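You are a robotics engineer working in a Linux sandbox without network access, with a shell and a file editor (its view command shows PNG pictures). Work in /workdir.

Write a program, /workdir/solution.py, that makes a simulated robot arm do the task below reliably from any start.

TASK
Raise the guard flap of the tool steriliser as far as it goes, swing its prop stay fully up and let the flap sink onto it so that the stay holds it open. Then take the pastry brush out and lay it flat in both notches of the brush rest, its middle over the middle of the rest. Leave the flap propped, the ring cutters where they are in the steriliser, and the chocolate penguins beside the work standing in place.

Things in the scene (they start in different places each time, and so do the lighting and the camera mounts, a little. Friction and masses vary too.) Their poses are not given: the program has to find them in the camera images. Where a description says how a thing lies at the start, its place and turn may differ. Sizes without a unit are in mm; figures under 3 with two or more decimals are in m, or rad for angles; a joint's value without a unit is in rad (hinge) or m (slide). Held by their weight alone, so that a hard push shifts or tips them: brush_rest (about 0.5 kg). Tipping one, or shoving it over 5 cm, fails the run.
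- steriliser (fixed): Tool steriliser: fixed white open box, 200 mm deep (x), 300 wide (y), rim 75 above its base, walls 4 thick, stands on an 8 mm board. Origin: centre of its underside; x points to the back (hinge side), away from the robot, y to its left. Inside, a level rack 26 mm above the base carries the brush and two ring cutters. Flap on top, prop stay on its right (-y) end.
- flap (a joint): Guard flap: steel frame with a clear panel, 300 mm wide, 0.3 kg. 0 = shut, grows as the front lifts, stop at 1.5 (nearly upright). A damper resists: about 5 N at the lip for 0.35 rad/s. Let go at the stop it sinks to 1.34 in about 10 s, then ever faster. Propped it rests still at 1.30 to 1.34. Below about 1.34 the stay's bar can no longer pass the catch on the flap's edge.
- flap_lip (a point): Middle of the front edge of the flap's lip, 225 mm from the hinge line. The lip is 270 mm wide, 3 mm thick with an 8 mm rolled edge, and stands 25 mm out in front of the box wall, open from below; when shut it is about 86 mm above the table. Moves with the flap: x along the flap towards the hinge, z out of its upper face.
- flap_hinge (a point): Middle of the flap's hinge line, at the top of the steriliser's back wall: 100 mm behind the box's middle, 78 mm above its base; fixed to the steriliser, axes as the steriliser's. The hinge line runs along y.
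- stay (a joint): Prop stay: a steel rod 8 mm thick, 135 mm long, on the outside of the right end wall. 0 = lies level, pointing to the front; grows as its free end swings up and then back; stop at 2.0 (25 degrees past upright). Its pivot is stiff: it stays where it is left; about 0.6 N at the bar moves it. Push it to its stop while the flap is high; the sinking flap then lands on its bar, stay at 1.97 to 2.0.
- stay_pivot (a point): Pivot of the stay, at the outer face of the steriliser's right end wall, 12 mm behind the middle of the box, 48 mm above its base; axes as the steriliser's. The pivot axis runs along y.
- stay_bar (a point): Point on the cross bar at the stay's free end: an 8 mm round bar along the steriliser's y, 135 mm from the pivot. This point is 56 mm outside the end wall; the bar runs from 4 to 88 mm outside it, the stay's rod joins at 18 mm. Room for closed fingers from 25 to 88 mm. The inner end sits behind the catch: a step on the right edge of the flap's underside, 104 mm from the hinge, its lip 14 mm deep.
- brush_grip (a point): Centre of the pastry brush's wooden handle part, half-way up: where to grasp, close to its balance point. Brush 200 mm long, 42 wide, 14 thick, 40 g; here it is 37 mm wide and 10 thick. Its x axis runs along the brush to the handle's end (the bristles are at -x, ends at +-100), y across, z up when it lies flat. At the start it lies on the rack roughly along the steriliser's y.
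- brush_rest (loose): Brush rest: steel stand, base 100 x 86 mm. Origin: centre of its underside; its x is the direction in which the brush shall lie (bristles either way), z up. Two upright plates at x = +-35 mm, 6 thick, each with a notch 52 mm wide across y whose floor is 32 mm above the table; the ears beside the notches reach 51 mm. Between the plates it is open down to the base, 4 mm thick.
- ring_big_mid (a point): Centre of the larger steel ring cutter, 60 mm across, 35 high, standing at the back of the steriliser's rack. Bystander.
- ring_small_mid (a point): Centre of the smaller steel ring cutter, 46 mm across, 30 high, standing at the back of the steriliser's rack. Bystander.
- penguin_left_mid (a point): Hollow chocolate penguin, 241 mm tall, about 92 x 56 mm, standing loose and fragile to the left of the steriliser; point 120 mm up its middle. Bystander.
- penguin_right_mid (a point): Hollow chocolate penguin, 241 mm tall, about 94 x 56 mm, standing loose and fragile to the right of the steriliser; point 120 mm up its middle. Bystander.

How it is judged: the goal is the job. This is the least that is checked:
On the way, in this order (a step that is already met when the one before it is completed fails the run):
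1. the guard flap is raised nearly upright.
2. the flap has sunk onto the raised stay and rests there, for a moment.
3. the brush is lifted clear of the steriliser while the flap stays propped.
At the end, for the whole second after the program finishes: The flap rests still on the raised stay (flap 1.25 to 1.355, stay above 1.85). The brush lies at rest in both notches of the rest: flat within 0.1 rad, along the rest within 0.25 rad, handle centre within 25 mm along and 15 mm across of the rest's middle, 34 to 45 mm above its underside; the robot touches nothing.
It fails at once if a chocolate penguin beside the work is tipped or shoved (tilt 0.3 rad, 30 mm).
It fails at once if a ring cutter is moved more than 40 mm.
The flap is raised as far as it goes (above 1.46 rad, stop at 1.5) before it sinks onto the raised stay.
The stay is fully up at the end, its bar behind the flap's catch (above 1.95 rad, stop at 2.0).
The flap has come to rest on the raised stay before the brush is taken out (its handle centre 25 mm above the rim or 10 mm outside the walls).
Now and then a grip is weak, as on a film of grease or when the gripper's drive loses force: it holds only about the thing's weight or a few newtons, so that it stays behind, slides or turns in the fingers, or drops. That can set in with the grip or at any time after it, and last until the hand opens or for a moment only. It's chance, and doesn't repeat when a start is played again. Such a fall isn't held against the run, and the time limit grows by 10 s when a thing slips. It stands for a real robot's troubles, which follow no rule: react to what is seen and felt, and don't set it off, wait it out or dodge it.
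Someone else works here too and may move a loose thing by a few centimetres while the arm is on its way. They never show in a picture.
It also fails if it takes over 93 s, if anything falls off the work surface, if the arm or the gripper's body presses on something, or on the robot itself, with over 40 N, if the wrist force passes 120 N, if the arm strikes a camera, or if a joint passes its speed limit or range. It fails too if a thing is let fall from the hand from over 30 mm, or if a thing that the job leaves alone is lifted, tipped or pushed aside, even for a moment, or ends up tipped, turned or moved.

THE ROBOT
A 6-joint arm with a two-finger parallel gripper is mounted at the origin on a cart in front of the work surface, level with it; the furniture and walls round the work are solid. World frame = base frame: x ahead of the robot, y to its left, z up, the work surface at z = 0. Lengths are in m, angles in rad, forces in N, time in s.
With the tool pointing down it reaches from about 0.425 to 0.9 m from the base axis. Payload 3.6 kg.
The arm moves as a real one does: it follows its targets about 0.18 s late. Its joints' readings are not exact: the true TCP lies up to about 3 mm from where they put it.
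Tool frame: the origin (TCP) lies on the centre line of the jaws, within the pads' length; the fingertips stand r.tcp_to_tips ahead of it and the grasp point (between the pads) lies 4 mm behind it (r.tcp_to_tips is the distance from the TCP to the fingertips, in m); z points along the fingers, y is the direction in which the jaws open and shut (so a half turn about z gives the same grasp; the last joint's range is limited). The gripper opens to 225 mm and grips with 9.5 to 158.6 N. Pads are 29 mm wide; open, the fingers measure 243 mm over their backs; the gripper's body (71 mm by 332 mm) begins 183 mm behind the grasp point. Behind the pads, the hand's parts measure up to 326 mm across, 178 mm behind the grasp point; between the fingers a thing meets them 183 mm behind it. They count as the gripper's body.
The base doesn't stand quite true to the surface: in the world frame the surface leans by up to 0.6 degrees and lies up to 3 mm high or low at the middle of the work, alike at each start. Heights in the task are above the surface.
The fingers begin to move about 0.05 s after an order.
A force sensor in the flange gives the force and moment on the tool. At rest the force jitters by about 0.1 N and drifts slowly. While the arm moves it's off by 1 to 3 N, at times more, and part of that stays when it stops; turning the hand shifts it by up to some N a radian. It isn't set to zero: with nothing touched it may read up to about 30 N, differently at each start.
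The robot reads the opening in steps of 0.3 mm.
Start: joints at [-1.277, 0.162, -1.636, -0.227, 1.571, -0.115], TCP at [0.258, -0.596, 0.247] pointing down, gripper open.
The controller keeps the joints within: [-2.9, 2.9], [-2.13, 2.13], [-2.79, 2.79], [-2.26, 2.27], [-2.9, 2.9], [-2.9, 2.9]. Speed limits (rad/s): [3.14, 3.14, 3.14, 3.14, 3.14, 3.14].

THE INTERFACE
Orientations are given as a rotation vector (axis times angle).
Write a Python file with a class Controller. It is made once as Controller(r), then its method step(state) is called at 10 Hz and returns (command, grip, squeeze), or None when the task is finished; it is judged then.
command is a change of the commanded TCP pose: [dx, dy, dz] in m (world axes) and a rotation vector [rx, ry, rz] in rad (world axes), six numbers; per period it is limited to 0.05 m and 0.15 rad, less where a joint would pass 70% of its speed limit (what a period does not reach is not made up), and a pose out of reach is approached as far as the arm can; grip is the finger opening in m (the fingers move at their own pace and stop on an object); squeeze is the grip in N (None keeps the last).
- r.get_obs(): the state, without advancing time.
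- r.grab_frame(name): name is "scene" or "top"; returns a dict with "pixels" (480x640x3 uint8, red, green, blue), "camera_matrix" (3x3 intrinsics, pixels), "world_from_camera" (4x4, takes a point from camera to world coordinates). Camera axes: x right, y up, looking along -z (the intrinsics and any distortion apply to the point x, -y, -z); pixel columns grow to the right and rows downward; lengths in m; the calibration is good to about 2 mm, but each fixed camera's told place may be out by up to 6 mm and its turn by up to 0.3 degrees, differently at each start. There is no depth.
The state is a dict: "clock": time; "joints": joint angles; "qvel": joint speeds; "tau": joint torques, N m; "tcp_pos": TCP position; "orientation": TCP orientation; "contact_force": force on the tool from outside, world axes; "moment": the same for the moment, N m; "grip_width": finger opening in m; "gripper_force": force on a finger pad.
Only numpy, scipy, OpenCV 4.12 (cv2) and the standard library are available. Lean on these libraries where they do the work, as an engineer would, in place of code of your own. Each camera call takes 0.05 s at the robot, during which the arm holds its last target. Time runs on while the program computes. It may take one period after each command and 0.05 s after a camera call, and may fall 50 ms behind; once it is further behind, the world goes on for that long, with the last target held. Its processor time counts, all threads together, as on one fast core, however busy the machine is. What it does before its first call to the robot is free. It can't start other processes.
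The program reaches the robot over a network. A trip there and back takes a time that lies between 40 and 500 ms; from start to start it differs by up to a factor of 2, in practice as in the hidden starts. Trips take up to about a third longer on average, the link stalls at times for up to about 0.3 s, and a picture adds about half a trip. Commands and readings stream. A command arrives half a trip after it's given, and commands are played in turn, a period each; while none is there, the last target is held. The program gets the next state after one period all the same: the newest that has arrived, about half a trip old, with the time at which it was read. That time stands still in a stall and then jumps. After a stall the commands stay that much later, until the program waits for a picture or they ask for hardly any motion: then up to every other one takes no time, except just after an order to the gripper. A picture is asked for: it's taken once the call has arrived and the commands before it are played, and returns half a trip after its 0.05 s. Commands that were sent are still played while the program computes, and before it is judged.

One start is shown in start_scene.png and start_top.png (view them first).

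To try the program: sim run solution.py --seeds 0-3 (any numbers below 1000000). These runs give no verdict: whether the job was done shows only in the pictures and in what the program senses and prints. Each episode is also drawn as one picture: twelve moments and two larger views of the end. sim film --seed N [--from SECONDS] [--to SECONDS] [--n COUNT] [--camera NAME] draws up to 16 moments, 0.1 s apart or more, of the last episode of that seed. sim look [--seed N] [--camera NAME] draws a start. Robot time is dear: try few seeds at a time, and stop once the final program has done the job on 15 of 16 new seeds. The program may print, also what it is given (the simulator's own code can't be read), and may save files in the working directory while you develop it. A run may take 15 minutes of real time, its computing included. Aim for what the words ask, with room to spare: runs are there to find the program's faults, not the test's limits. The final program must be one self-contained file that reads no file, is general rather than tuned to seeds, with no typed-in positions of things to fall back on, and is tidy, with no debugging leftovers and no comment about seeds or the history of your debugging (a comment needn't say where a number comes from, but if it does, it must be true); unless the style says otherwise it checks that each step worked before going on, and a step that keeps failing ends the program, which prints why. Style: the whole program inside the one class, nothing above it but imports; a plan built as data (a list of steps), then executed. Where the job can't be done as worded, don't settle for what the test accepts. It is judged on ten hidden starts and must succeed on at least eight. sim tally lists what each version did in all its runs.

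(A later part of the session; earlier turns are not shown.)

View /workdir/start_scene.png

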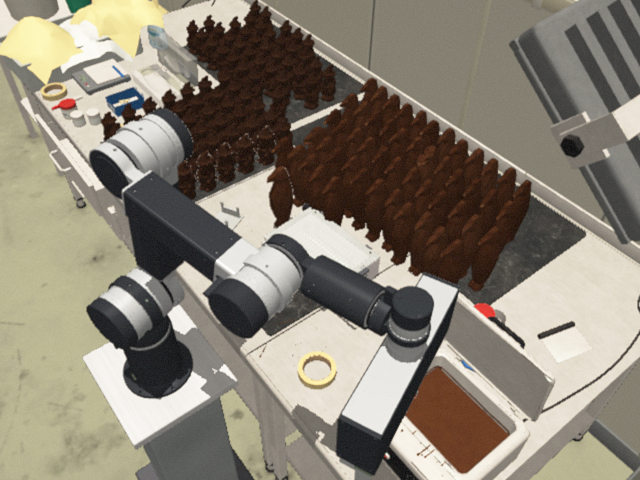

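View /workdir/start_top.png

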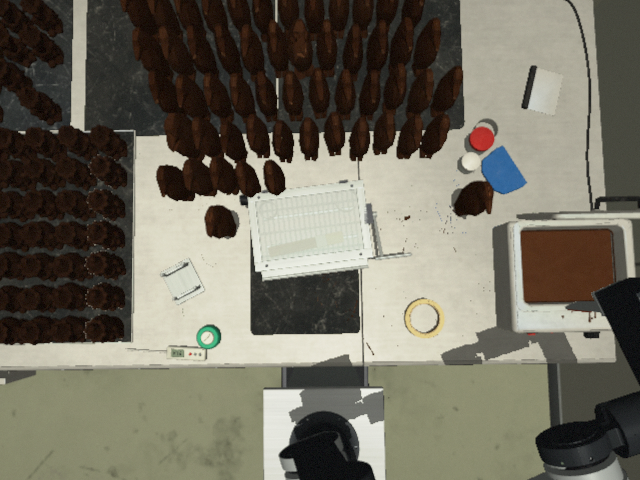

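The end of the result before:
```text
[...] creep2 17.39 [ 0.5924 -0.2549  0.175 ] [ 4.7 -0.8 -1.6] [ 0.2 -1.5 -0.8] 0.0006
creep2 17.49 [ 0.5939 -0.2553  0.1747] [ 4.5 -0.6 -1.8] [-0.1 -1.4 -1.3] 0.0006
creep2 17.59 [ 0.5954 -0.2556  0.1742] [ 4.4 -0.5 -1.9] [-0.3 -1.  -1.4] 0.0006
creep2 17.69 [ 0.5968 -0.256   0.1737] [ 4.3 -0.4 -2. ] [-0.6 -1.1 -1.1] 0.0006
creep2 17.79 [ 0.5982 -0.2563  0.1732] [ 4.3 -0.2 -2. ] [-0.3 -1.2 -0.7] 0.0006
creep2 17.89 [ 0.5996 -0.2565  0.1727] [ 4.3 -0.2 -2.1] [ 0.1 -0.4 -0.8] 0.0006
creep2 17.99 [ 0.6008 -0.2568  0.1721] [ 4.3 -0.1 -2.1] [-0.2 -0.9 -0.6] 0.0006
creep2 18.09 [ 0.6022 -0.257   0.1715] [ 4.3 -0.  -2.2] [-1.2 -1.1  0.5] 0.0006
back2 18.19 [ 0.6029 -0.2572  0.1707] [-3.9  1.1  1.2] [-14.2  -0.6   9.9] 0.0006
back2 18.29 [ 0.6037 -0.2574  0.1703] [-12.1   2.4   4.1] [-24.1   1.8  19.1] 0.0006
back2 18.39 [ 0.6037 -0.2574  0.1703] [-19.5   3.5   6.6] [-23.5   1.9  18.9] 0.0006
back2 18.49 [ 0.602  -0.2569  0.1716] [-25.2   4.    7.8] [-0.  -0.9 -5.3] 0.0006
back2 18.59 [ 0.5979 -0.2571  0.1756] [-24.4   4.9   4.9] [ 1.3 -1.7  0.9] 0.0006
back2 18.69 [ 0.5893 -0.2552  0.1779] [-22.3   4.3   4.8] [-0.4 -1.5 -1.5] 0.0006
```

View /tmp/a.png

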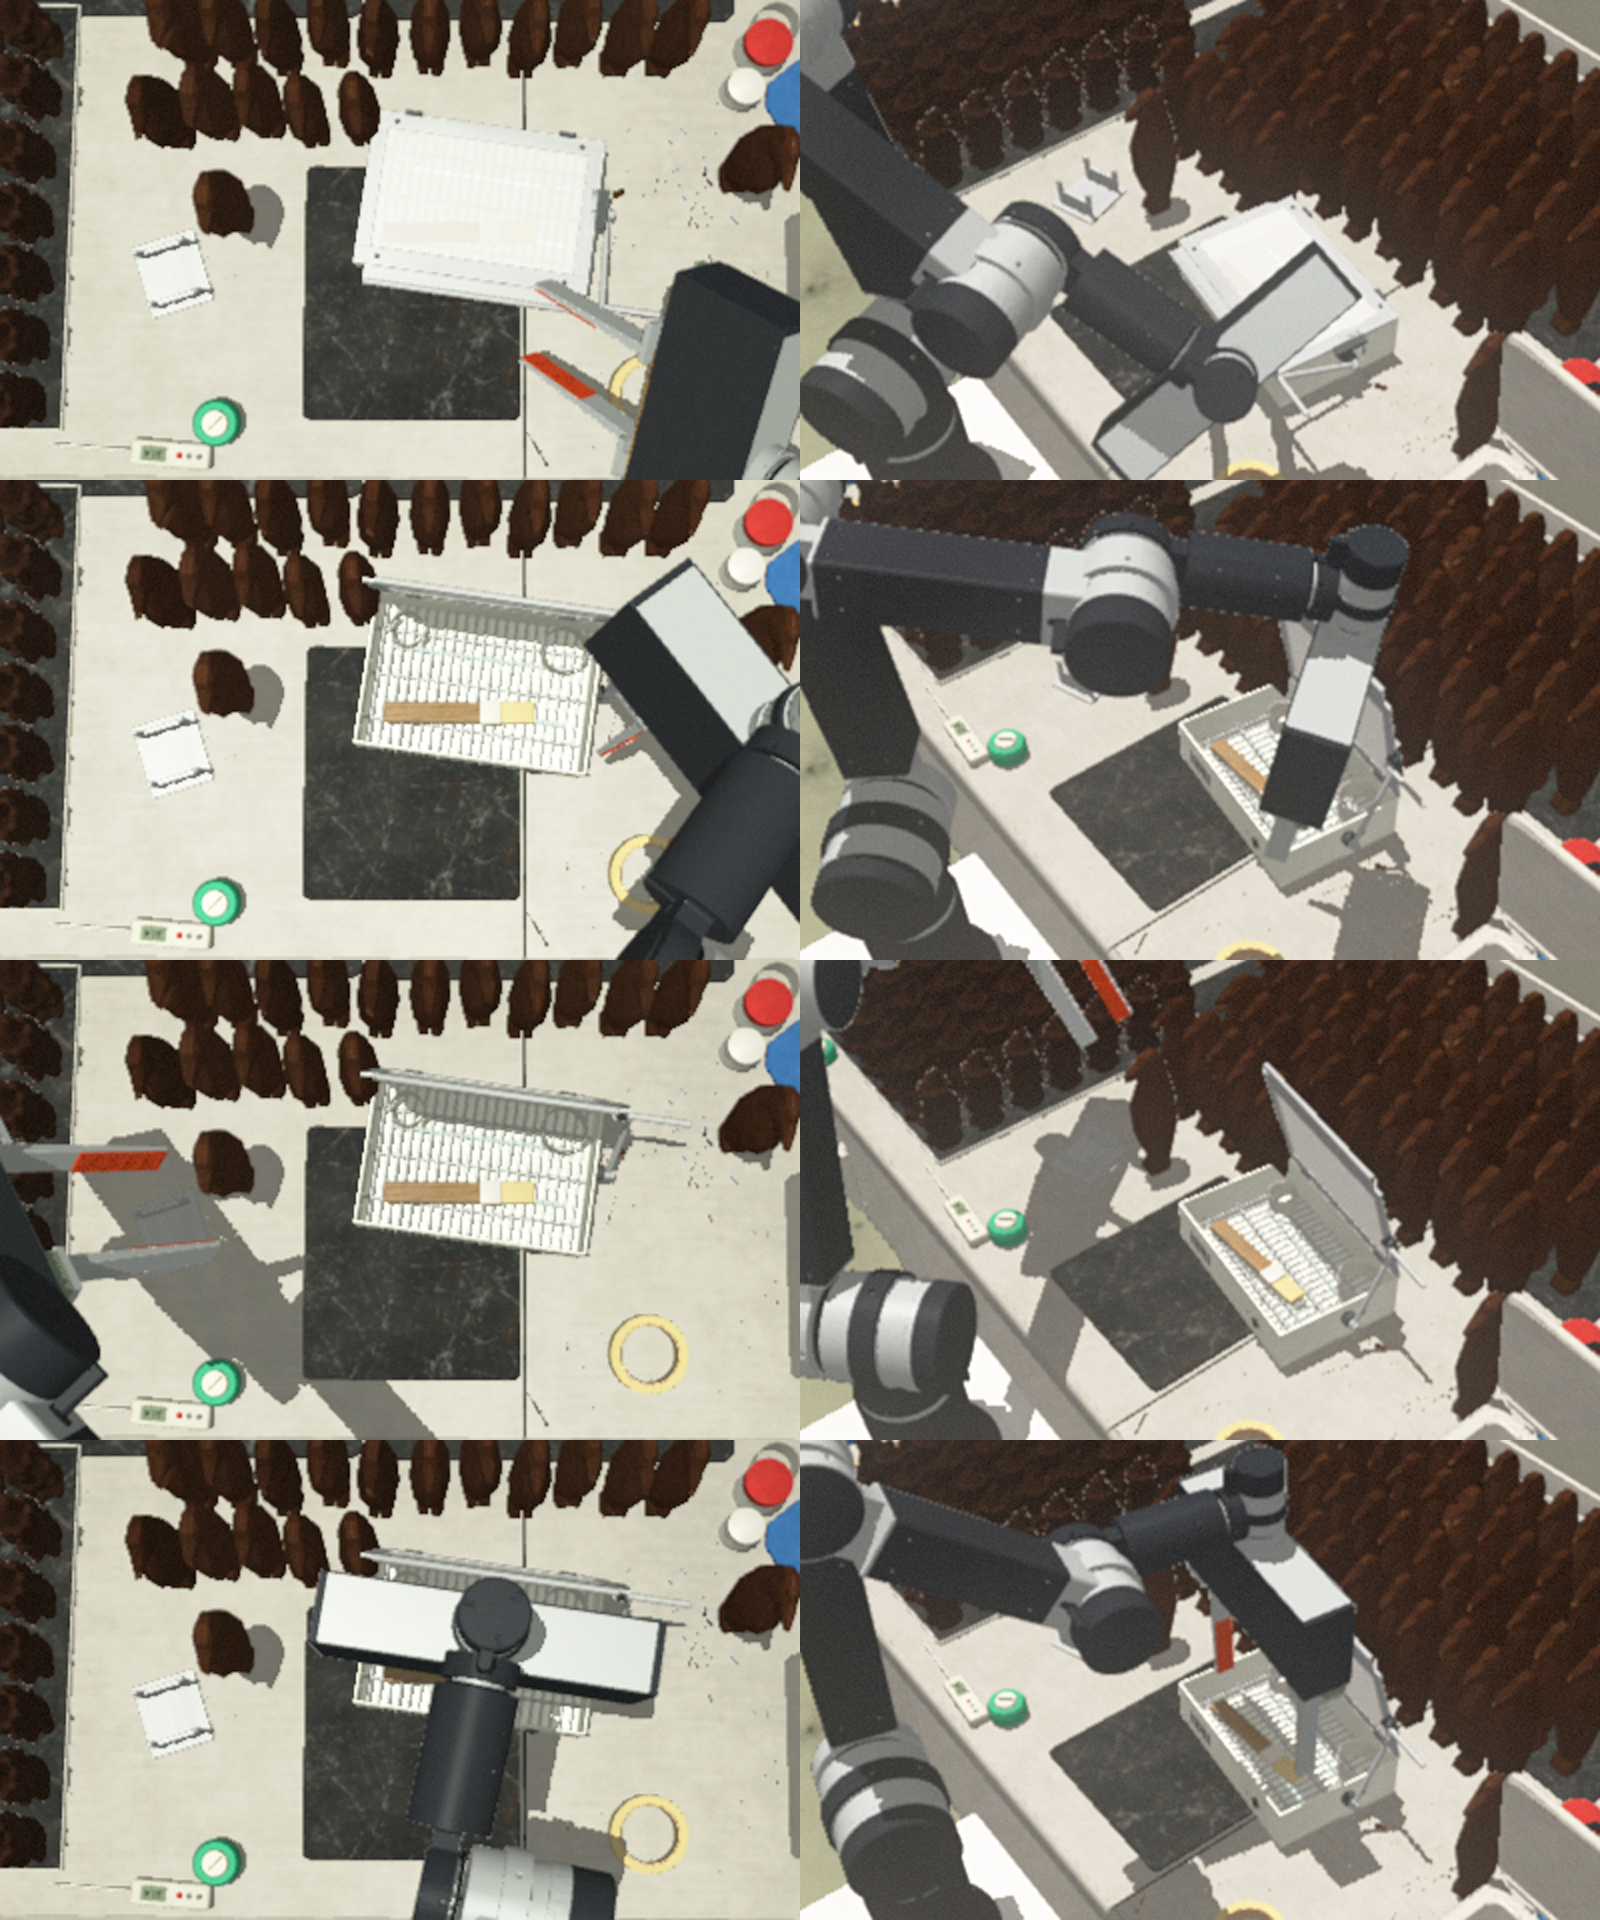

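```bash
cd /workdir; python3 -c "
import pickle,cv2,numpy as np
log,fr=pickle.load(open('data/s1_410979.pkl','rb'))
def z(a,x,y,h=28,Z=9):
    c=a[y-h:y+h,x-h:x+h].astype(float);lo,hi=np.percentile(c,(1,99.9));c=np.clip((c-lo)/(hi-lo)*255,0,255).astype(np.uint8)
    return cv2.resize(c,None,fx=Z,fy=Z,interpolation=cv2.INTER_NEAREST)
cv2.imwrite('/tmp/a.png',np.vstack([np.hstack([z(fr[1]['top']['pixels'],187,267),z(fr[1]['scene']['pixels'],244,205),z(fr[1]['scene']['pixels'],277,182,42,6)]),np.hstack([z(fr[4]['top']['pixels'],187,267),z(fr[4]['scene']['pixels'],244,205),z(fr[4]['top']['pixels'],330,246,42,6)])])[...,::-1])
a=fr[3]['top']['pixels'].astype(float)-fr[4]['top']['pixels'];print(a[300:350,380:400].std((0,1)))"
```

View /tmp/a.png

```text
[0.95479369 0.96182119 1.46628647]
```

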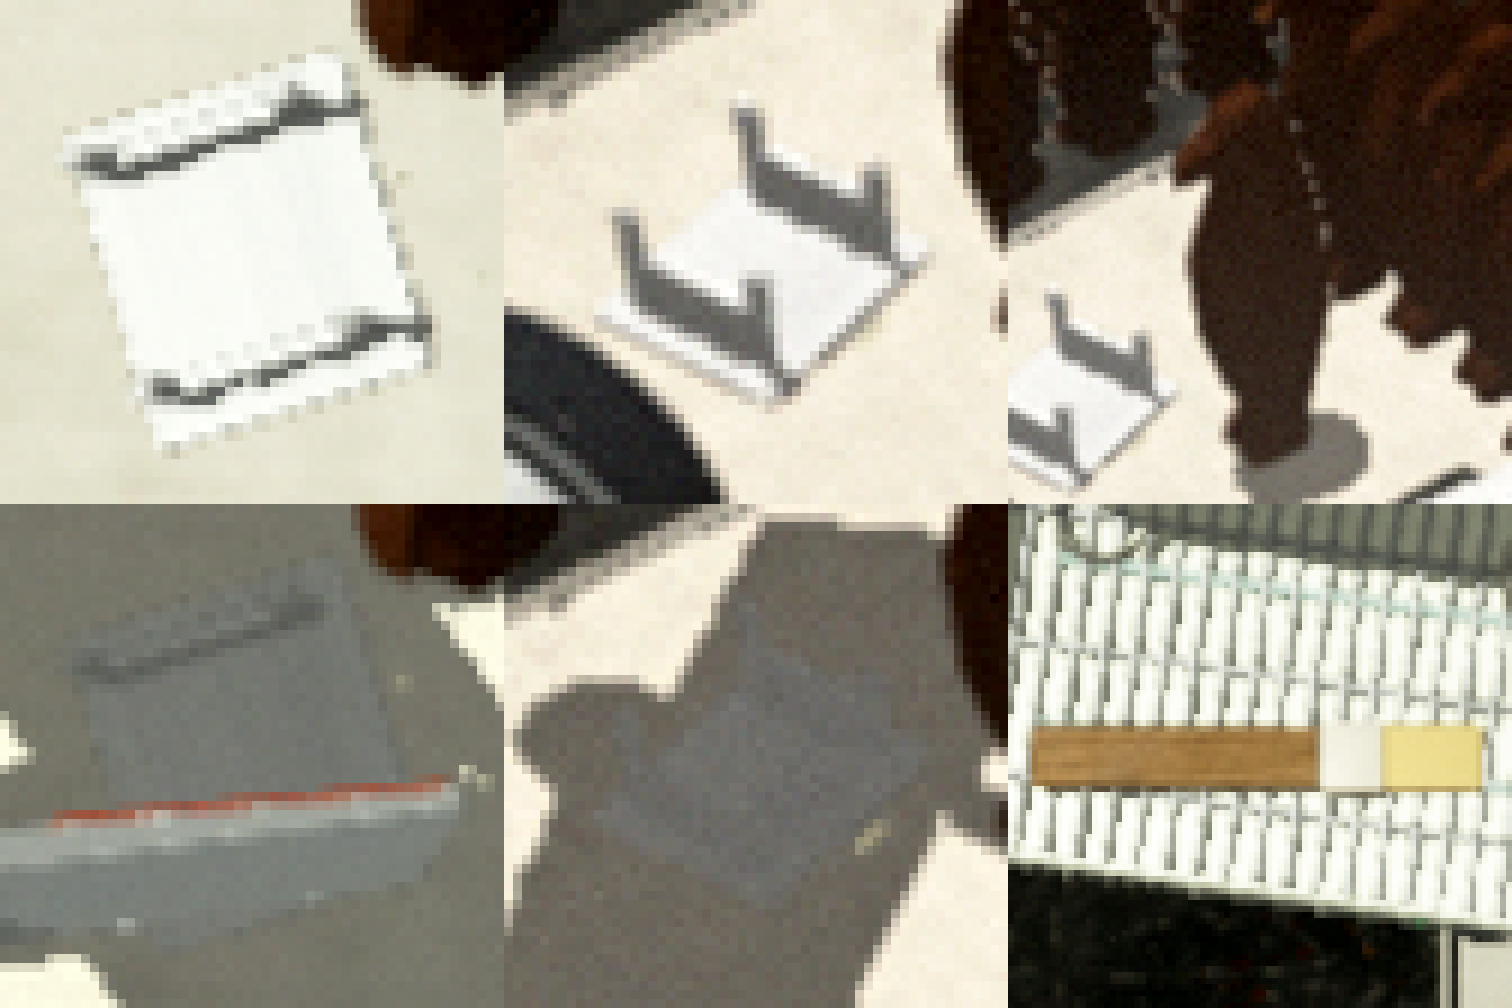

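```bash
cd /workdir; cat > dev/vis.py <<'E'
import itertools

import cv2
import numpy as np
from scipy import ndimage
from scipy.optimize import least_squares
from scipy.spatial.transform import Rotation, Slerp


class Controller:
    BOARD = 0.008
    SCREWS = np.array([[x, y, 0.081] for x in (0.088, -0.088) for y in (0.12, -0.12)])
    # A shape is a list of boxes (low corner, high corner, shade of the x, y and z faces), lowest first.
    # "looks" gives, per image channel, the usual value of each shade against the background.
    REST = dict(
        boxes=[((-.05, -.043, 0), (.05, .043, .004), (1, 2, 3))]
        + [((x - .003, -.037, .004), (x + .003, .037, .032), (1, 2, 3)) for x in (-.035, .035)]
        + [((x - .003, y - .0055, .032), (x + .003, y + .0055, .051), (1, 2, 3))
           for x in (-.035, .035) for y in (-.0315, .0315)],
        looks={"light": (-1, -1, 0), "blue": (1, 1, 1)})
    BRUSH = dict(
        boxes=[((-.027, -.013, -.005), (.1, .013, .005), (1, 1, 2)),
               ((-.1, -.015, -.005), (-.055, .015, .005), (3, 3, 4))],
        looks={"yellow": (.6, 1, .6, 1)})
    PAD = dict(boxes=[((-.0145, -.00125, -.05), (.0145, .00125, .05), (1, 1, 1))], looks={"red": (1,)})

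    def __init__(self, r):
        self.r = r
        self.told, self.cameras, self.marks = {}, {}, {"top": [], "scene": []}

    def project(self, name, points, pose=None):
        pose = self.cameras[name] if pose is None else pose
        local = (np.asarray(points) - pose[:3, 3]) @ pose[:3, :3] * [1, -1, -1]
        image = local @ self.told[name]["camera_matrix"].T
        return image[..., :2] / image[..., 2:]

    def unproject(self, name, pixels, height):
        pose = self.cameras[name]
        rays = np.c_[pixels, np.ones(len(pixels))] @ np.linalg.inv(self.told[name]["camera_matrix"]).T
        rays = rays * [1, -1, -1] @ pose[:3, :3].T
        return pose[:3, 3] + rays * ((height - pose[2, 3]) / rays[:, 2])[:, None]

    @staticmethod
    def turn(yaw):
        return Rotation.from_euler("z", yaw)

    @staticmethod
    def corners(low, high):
        return np.array(list(itertools.product(*zip(low, high))), float)

    def make_view(self, name, frame, state):
        if name not in self.told:
            self.told[name] = frame
            self.cameras[name] = frame["world_from_camera"]
        red, green, blue = cv2.split(frame["pixels"].astype(np.float32))
        light = (red + green + blue) / 3
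        return dict(name=name, state=state, grey=light, light=np.log(light + 20), red=red - green,
                    yellow=red - blue, blue=np.log((blue + 20) / ((red + green) / 2 + 20)))

    def robot_mask(self, view, fingers=True):
        """Pixels of a view that the arm and the hand may cover."""
        name, state = view["name"], view["state"]
        mask = np.zeros(view["grey"].shape, np.uint8)
        hand, half = Rotation.from_rotvec(state["orientation"]), state["grip_width"] / 2
        parts = [((-.037, -.168, -.32), (.037, .168, -.182))]
        if fingers:
            parts += [((-.016, s * half, -.19), (.016, s * (half + .014), .008)) for s in (-1, 1)]
        for part in parts:
            outline = self.project(name, state["tcp_pos"] + hand.apply(self.corners(*part)))
            cv2.fillConvexPoly(mask, cv2.convexHull(outline.round().astype(np.int32)), 1)
        q = state["joints"]
        pitches = np.cumsum([q[1], -q[2], q[3]])
        links = np.c_[np.sin(pitches), np.zeros(3), np.cos(pitches)] * [[.4294], [.3445], [.2409]]
        shoulder, elbow, wrist, end = self.turn(q[0]).apply(np.cumsum([[0, .0748, .2799], *links], axis=0))
        side = self.turn(q[0]).apply([0, -1, 0])
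        for a, b, radius in ((shoulder, elbow, .09), (elbow, elbow + .16 * side, .09),
                             (elbow + .1 * side, wrist + .1 * side, .06), (wrist, wrist + .12 * side, .08),
                             (wrist, end, .055), (end, state["tcp_pos"] + hand.apply([0, 0, -.3]), .055)):
            scale = self.told[name]["camera_matrix"][0, 0] / np.linalg.norm((a + b) / 2 - self.cameras[name][:3, 3])
            ends = self.project(name, [a, b]).round().astype(int)
            cv2.line(mask, tuple(ends[0]), tuple(ends[1]), 1, int(2 * radius * scale))
        return cv2.dilate(mask, np.ones((5, 5), np.uint8)) > 0

    def window(self, name, shape, position, rotation, margin):
        points = np.vstack([self.corners(low, high) for low, high, _ in shape["boxes"]])
        pixels = self.project(name, position + rotation.apply(points))
        low = np.clip(np.floor(pixels.min(0)) - margin, 0, [630, 470]).astype(int)
        high = np.clip(np.ceil(pixels.max(0)) + margin, low + 8, [640, 480]).astype(int)
        return np.s_[low[1]:high[1], low[0]:high[0]]

    def draw(self, name, shape, position, rotation, window, fine=8):
        """How much of each pixel of the window each shade of the shape covers."""
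        rows, columns = window
        size = columns.stop - columns.start, rows.stop - rows.start
        shades = np.zeros((size[1] * fine, size[0] * fine), np.uint8)
        matrix = rotation.as_matrix()
        eye = (self.cameras[name][:3, 3] - position) @ matrix
        for low, high, shade in shape["boxes"]:
            pixels = self.project(name, position + self.corners(low, high) @ matrix.T)
            pixels = ((pixels - [columns.start, rows.start] + 0.5) * fine - 0.5) * 16
            pixels = pixels.round().astype(np.int32).reshape(2, 2, 2, 2)
            for axis in range(3):
                if not low[axis] <= eye[axis] <= high[axis]:
                    face = pixels.take(int(eye[axis] > high[axis]), axis).reshape(4, 2)[[0, 1, 3, 2]]
                    cv2.fillConvexPoly(shades, face, shade[axis], shift=4)
        count = len(next(iter(shape["looks"].values())))
        cover = [cv2.resize(cv2.compare(shades, k + 1, cv2.CMP_EQ), size, interpolation=cv2.INTER_AREA)
                 for k in range(count)]
        return np.array([cv2.GaussianBlur(c.astype(np.float32) / 255, (0, 0), 0.6) for c in cover])

    @staticmethod
    def detail(image, usable):
        """The image less its local mean, over the usable pixels."""
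        weight = usable.astype(np.float32)
        mean = cv2.GaussianBlur(image * weight, (0, 0), 3) / (cv2.GaussianBlur(weight, (0, 0), 3) + 1e-6)
        return (image - mean) * weight

    def search(self, shape, view, centre, reach, yaws, count=3):
        """Best matching poses (x, y, z, yaw) of a level shape within reach of a point."""
        name = view["name"]
        middle = self.project(name, centre)
        pad = int(reach * self.told[name]["camera_matrix"][0, 0] / np.linalg.norm(centre - self.cameras[name][:3, 3]))
        details = {c: cv2.copyMakeBorder(self.detail(view[c], view["usable"]), *[pad] * 4, cv2.BORDER_CONSTANT)
                   for c in shape["looks"]}
        found = []
        for yaw in yaws:
            window = rows, columns = self.window(name, shape, centre, self.turn(yaw), 4)
            cover = self.draw(name, shape, centre, self.turn(yaw), window, 4)
            near = ndimage.maximum_filter(cover.sum(0), 7) > 0.5
            score = 0
            for channel, look in shape["looks"].items():
                template = self.detail(np.tensordot(np.float32(look), cover, 1), np.ones_like(near)) * near
                area = details[channel][rows.start:rows.stop + 2 * pad, columns.start:columns.stop + 2 * pad]
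                energy = cv2.matchTemplate(area ** 2, near.astype(np.float32), cv2.TM_CCORR)
                match = cv2.matchTemplate(area, template / np.linalg.norm(template), cv2.TM_CCORR)
                score = score + match / np.sqrt(np.abs(energy) + 0.05 * energy.mean() + 1e-6)
            _, best, _, at = cv2.minMaxLoc(score)
            place = self.unproject(name, [middle + at - pad], centre[2])[0]
            found.append((best / len(shape["looks"]), np.r_[place, yaw]))
        return sorted(found, key=lambda f: -f[0])[:count]

    def fit(self, shape, views, position, rotation, slack):
        """Refine a pose by drawing the shape and comparing; slack is the doubt in x, y, z and yaw.

        Returns the change of pose and the share of the image detail that the shape explains."""
        patches = []
        for view in views:
            window = self.window(view["name"], shape, position, rotation, 6)
            cover = self.draw(view["name"], shape, position, rotation, window, 2).sum(0)
            usable = view["usable"][window] & (ndimage.maximum_filter(cover, 9) > 0.3)
            if cover[usable].sum() > 0.35 * cover.sum() > 0:
                images = np.array([self.detail(view[c][window], usable)[usable] for c in shape["looks"]])
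                patches.append((view["name"], window, usable, images.T / (images.std(1) + 1e-6)))
        if not patches:
            return np.zeros(4), 0.0

        def misfits(change):
            for name, window, usable, images in patches:
                cover = self.draw(name, shape, position + change[:3], self.turn(change[3]) * rotation, window)
                basis = np.array([self.detail(c, usable)[usable] for c in cover]).T
                yield from (images - basis @ np.linalg.solve(basis.T @ basis + 0.1 * np.eye(len(cover)),
                                                             basis.T @ images)).T

        def residual(change):
            return np.concatenate([*(m / n for m, n in zip(misfits(change), noise)), 3 * change / slack])

        def jacobian(change):
            base, steps = residual(change), np.diag([4e-4, 4e-4, 4e-4, 8e-3])
            return np.array([(residual(change + step) - base) / step.sum() for step in steps]).T

        change = np.zeros(4)
        for _ in range(2):
            noise = [m.std() + 1e-3 for m in misfits(change)]
            change = least_squares(residual, change, jacobian, x_scale=[2e-3, 2e-3, 2e-3, 4e-2],
                                   loss="soft_l1", ftol=3e-3, max_nfev=6).x
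        return change, float(np.mean([1 - m.var() for m in misfits(change)]))
E
cat > dev/t1.py <<'E'
import sys;sys.path.insert(0,'dev')
from vis import *
import pickle,time
cv2.setNumThreads(1)
np.set_printoptions(precision=3,suppress=True,linewidth=170)
log,fr=pickle.load(open('data/s1_410979.pkl','rb'))
c=Controller(None);ims=[]
def over(im,name,shape,p,Z=4,h=35):
    u0=c.project(name,p[:3]).round().astype(int)-h
    o=cv2.resize(im[u0[1]:u0[1]+2*h,u0[0]:u0[0]+2*h],None,fx=Z,fy=Z,interpolation=cv2.INTER_CUBIC)
    for lo,hi,_ in shape['boxes']:
        P=c.corners(lo,hi)[[1,3,7,5]];cv2.polylines(o,[((c.project(name,p[:3]+c.turn(p[3]).apply(P))-u0+.5)*Z-.5).round().astype(np.int32)],True,(0,0,255))
    return o
if __name__=='__main__':
  for s in range(30):
    im=cv2.imread(f'data/top{s}.png');v=c.make_view('top',dict(fr[0]['top'],pixels=im[...,::-1]),fr[0]['st'])
    dark=(v['grey']<0.33*np.percentile(v['grey'],75))
    v['usable']=~ndimage.binary_dilation(ndimage.binary_opening(dark,iterations=2),iterations=3)
    t=time.time();f=c.search(c.REST,v,np.array([.48,.34,0]),.17,np.arange(0,np.pi,.12));t1=time.time()
    p=f[0][1];d,q=c.fit(c.REST,[v],p[:3],c.turn(p[3]),[.02,.02,.001,.3]);p=p+d
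    lab,n=ndimage.label(ndimage.binary_opening(dark,iterations=3));out=''
    for k in range(1,n+1):
        a=(lab==k).sum()
        if 400<a<1500:
            P=c.unproject('top',[ndimage.center_of_mass(lab==k)[::-1]],.115)[0]
            if P[1]>.2 and P[0]<.66: out+=str(c.turn(-p[3]).apply(P-p[:3])[:2])
    print(s,round(f[0][0],2),p,d,round(q,2),out,round(t1-t,2),round(time.time()-t1,2))
    ims.append(over(im,'top',c.REST,p))
  cv2.imwrite('/tmp/a.png',np.vstack([np.hstack(ims[i:i+6]) for i in range(0,30,6)]))
E
OMP_NUM_THREADS=1 python3 dev/t1.py
```

View /tmp/a.png

```text
0 0.7 [ 0.492  0.369 -0.002  0.305] [ 0.001 -0.001 -0.002 -0.055] 0.74 [ 0.05  -0.109] 0.16 0.58
1 0.74 [0.52  0.408 0.    0.78 ] [-0.001 -0.001  0.     0.06 ] 0.73 [-0.034 -0.104] 0.15 0.59
2 0.61 [ 0.531  0.411 -0.008  0.526] [-0.001  0.002 -0.008  0.046] 0.55 [-0.002 -0.132] 0.15 0.58
3 0.69 [ 0.382  0.421 -0.004  0.323] [-0.     0.003 -0.004 -0.037] 0.67 [ 0.16  -0.211] 0.14 0.52
4 0.81 [ 0.399  0.43  -0.     0.617] [ 0.     0.    -0.     0.017] 0.7 [ 0.054 -0.211] 0.14 0.47
5 0.6 [ 0.497  0.341 -0.002  0.824] [ 0.001  0.001 -0.002 -0.016] 0.48 [ 0.023 -0.1  ] 0.15 0.48
6 0.71 [ 0.549  0.404 -0.004  0.659] [ 0.001 -0.001 -0.004  0.059] 0.74 [-0.068 -0.136] 0.15 0.47
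7 0.72 [0.387 0.417 0.    0.682] [-0.001  0.001  0.    -0.038] 0.69 [ 0.102 -0.182] 0.13 0.4
8 0.68 [ 0.55   0.311 -0.001  0.866] [-0.001 -0.001 -0.001  0.026] 0.72 [-0.004  0.121] 0.14 0.43
9 0.62 [ 0.527  0.284 -0.013  0.46 ] [ 0.     0.002 -0.013 -0.02 ] 0.59 [0.105 0.071] 0.15 0.68
10 0.65 [ 0.474  0.324 -0.005  0.471] [ 0.002  0.001 -0.005 -0.009] 0.59  0.14 0.55
11 0.72 [0.52  0.391 0.001 0.875] [-0.    -0.002  0.001  0.035] 0.66 [-0.049 -0.111] 0.15 0.44
12 0.61 [ 0.484  0.383 -0.001  0.434] [ 0.001 -0.    -0.001 -0.046] 0.56 [ 0.069 -0.106] 0.15 0.41
13 0.73 [ 0.453  0.376 -0.001  0.916] [ 0.    -0.002 -0.001 -0.044] 0.72  0.14 0.48
14 0.52 [0.408 0.321 0.    0.607] [ 0.001 -0.001  0.     0.007] 0.35 [ 0.121 -0.076] 0.15 0.44
15 0.62 [0.382 0.387 0.002 0.823] [ 0.002 -0.002  0.002 -0.017] 0.59  0.15 0.54
16 0.67 [ 0.472  0.338 -0.002  0.875] [ 0.001  0.001 -0.002  0.035] 0.59 [ 0.05  -0.124] 0.15 0.47
17 0.64 [0.458 0.299 0.001 0.422] [ 0.002 -0.     0.001 -0.058] 0.61 [ 0.099 -0.094] 0.16 0.56
18 0.77 [ 0.439  0.397 -0.003  0.755] [ 0.     0.001 -0.003  0.035] 0.69 [ 0.027 -0.205] 0.19 0.44
19 0.68 [ 0.471  0.319 -0.002  0.755] [-0.001  0.001 -0.002  0.035] 0.6  0.14 0.36
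20 0.44 [ 0.454  0.435 -0.     0.611] [ 0.001  0.001 -0.     0.011] 0.41 [ 0.019 -0.177] 0.14 0.46
21 0.78 [ 0.47   0.425 -0.     0.864] [ 0.001 -0.002 -0.     0.024] 0.75  0.15 0.43
22 0.66 [ 0.436  0.409 -0.002  0.512] [-0.001 -0.    -0.002  0.032] 0.56 [ 0.042 -0.168] 0.17 0.57
23 0.64 [ 0.395  0.433 -0.002  0.731] [-0.001  0.001 -0.002  0.011] 0.51 [ 0.058 -0.201] 0.14 0.42
24 0.73 [0.544 0.325 0.    0.689] [-0.002 -0.     0.    -0.031] 0.7  0.14 0.44
25 0.69 [ 0.405  0.398 -0.003  0.508] [ 0.001  0.    -0.003  0.028] 0.55 [ 0.108 -0.215] 0.14 0.49
26 0.71 [ 0.477  0.423 -0.011  0.447] [-0.001  0.001 -0.011 -0.033] 0.69 [ 0.036 -0.183] 0.2 0.59
27 0.71 [ 0.49   0.347 -0.011  0.677] [-0.001  0.004 -0.011 -0.043] 0.75 [ 0.029 -0.104] 0.14 0.7
28 0.82 [0.469 0.437 0.001 0.686] [-0.    -0.     0.001 -0.034] 0.81 [ 0.018 -0.17 ] 0.19 0.58
29 0.83 [ 0.437  0.385 -0.007  0.862] [ 0.     0.    -0.007  0.022] 0.82 [-0.026 -0.171] 0.14 0.53
```

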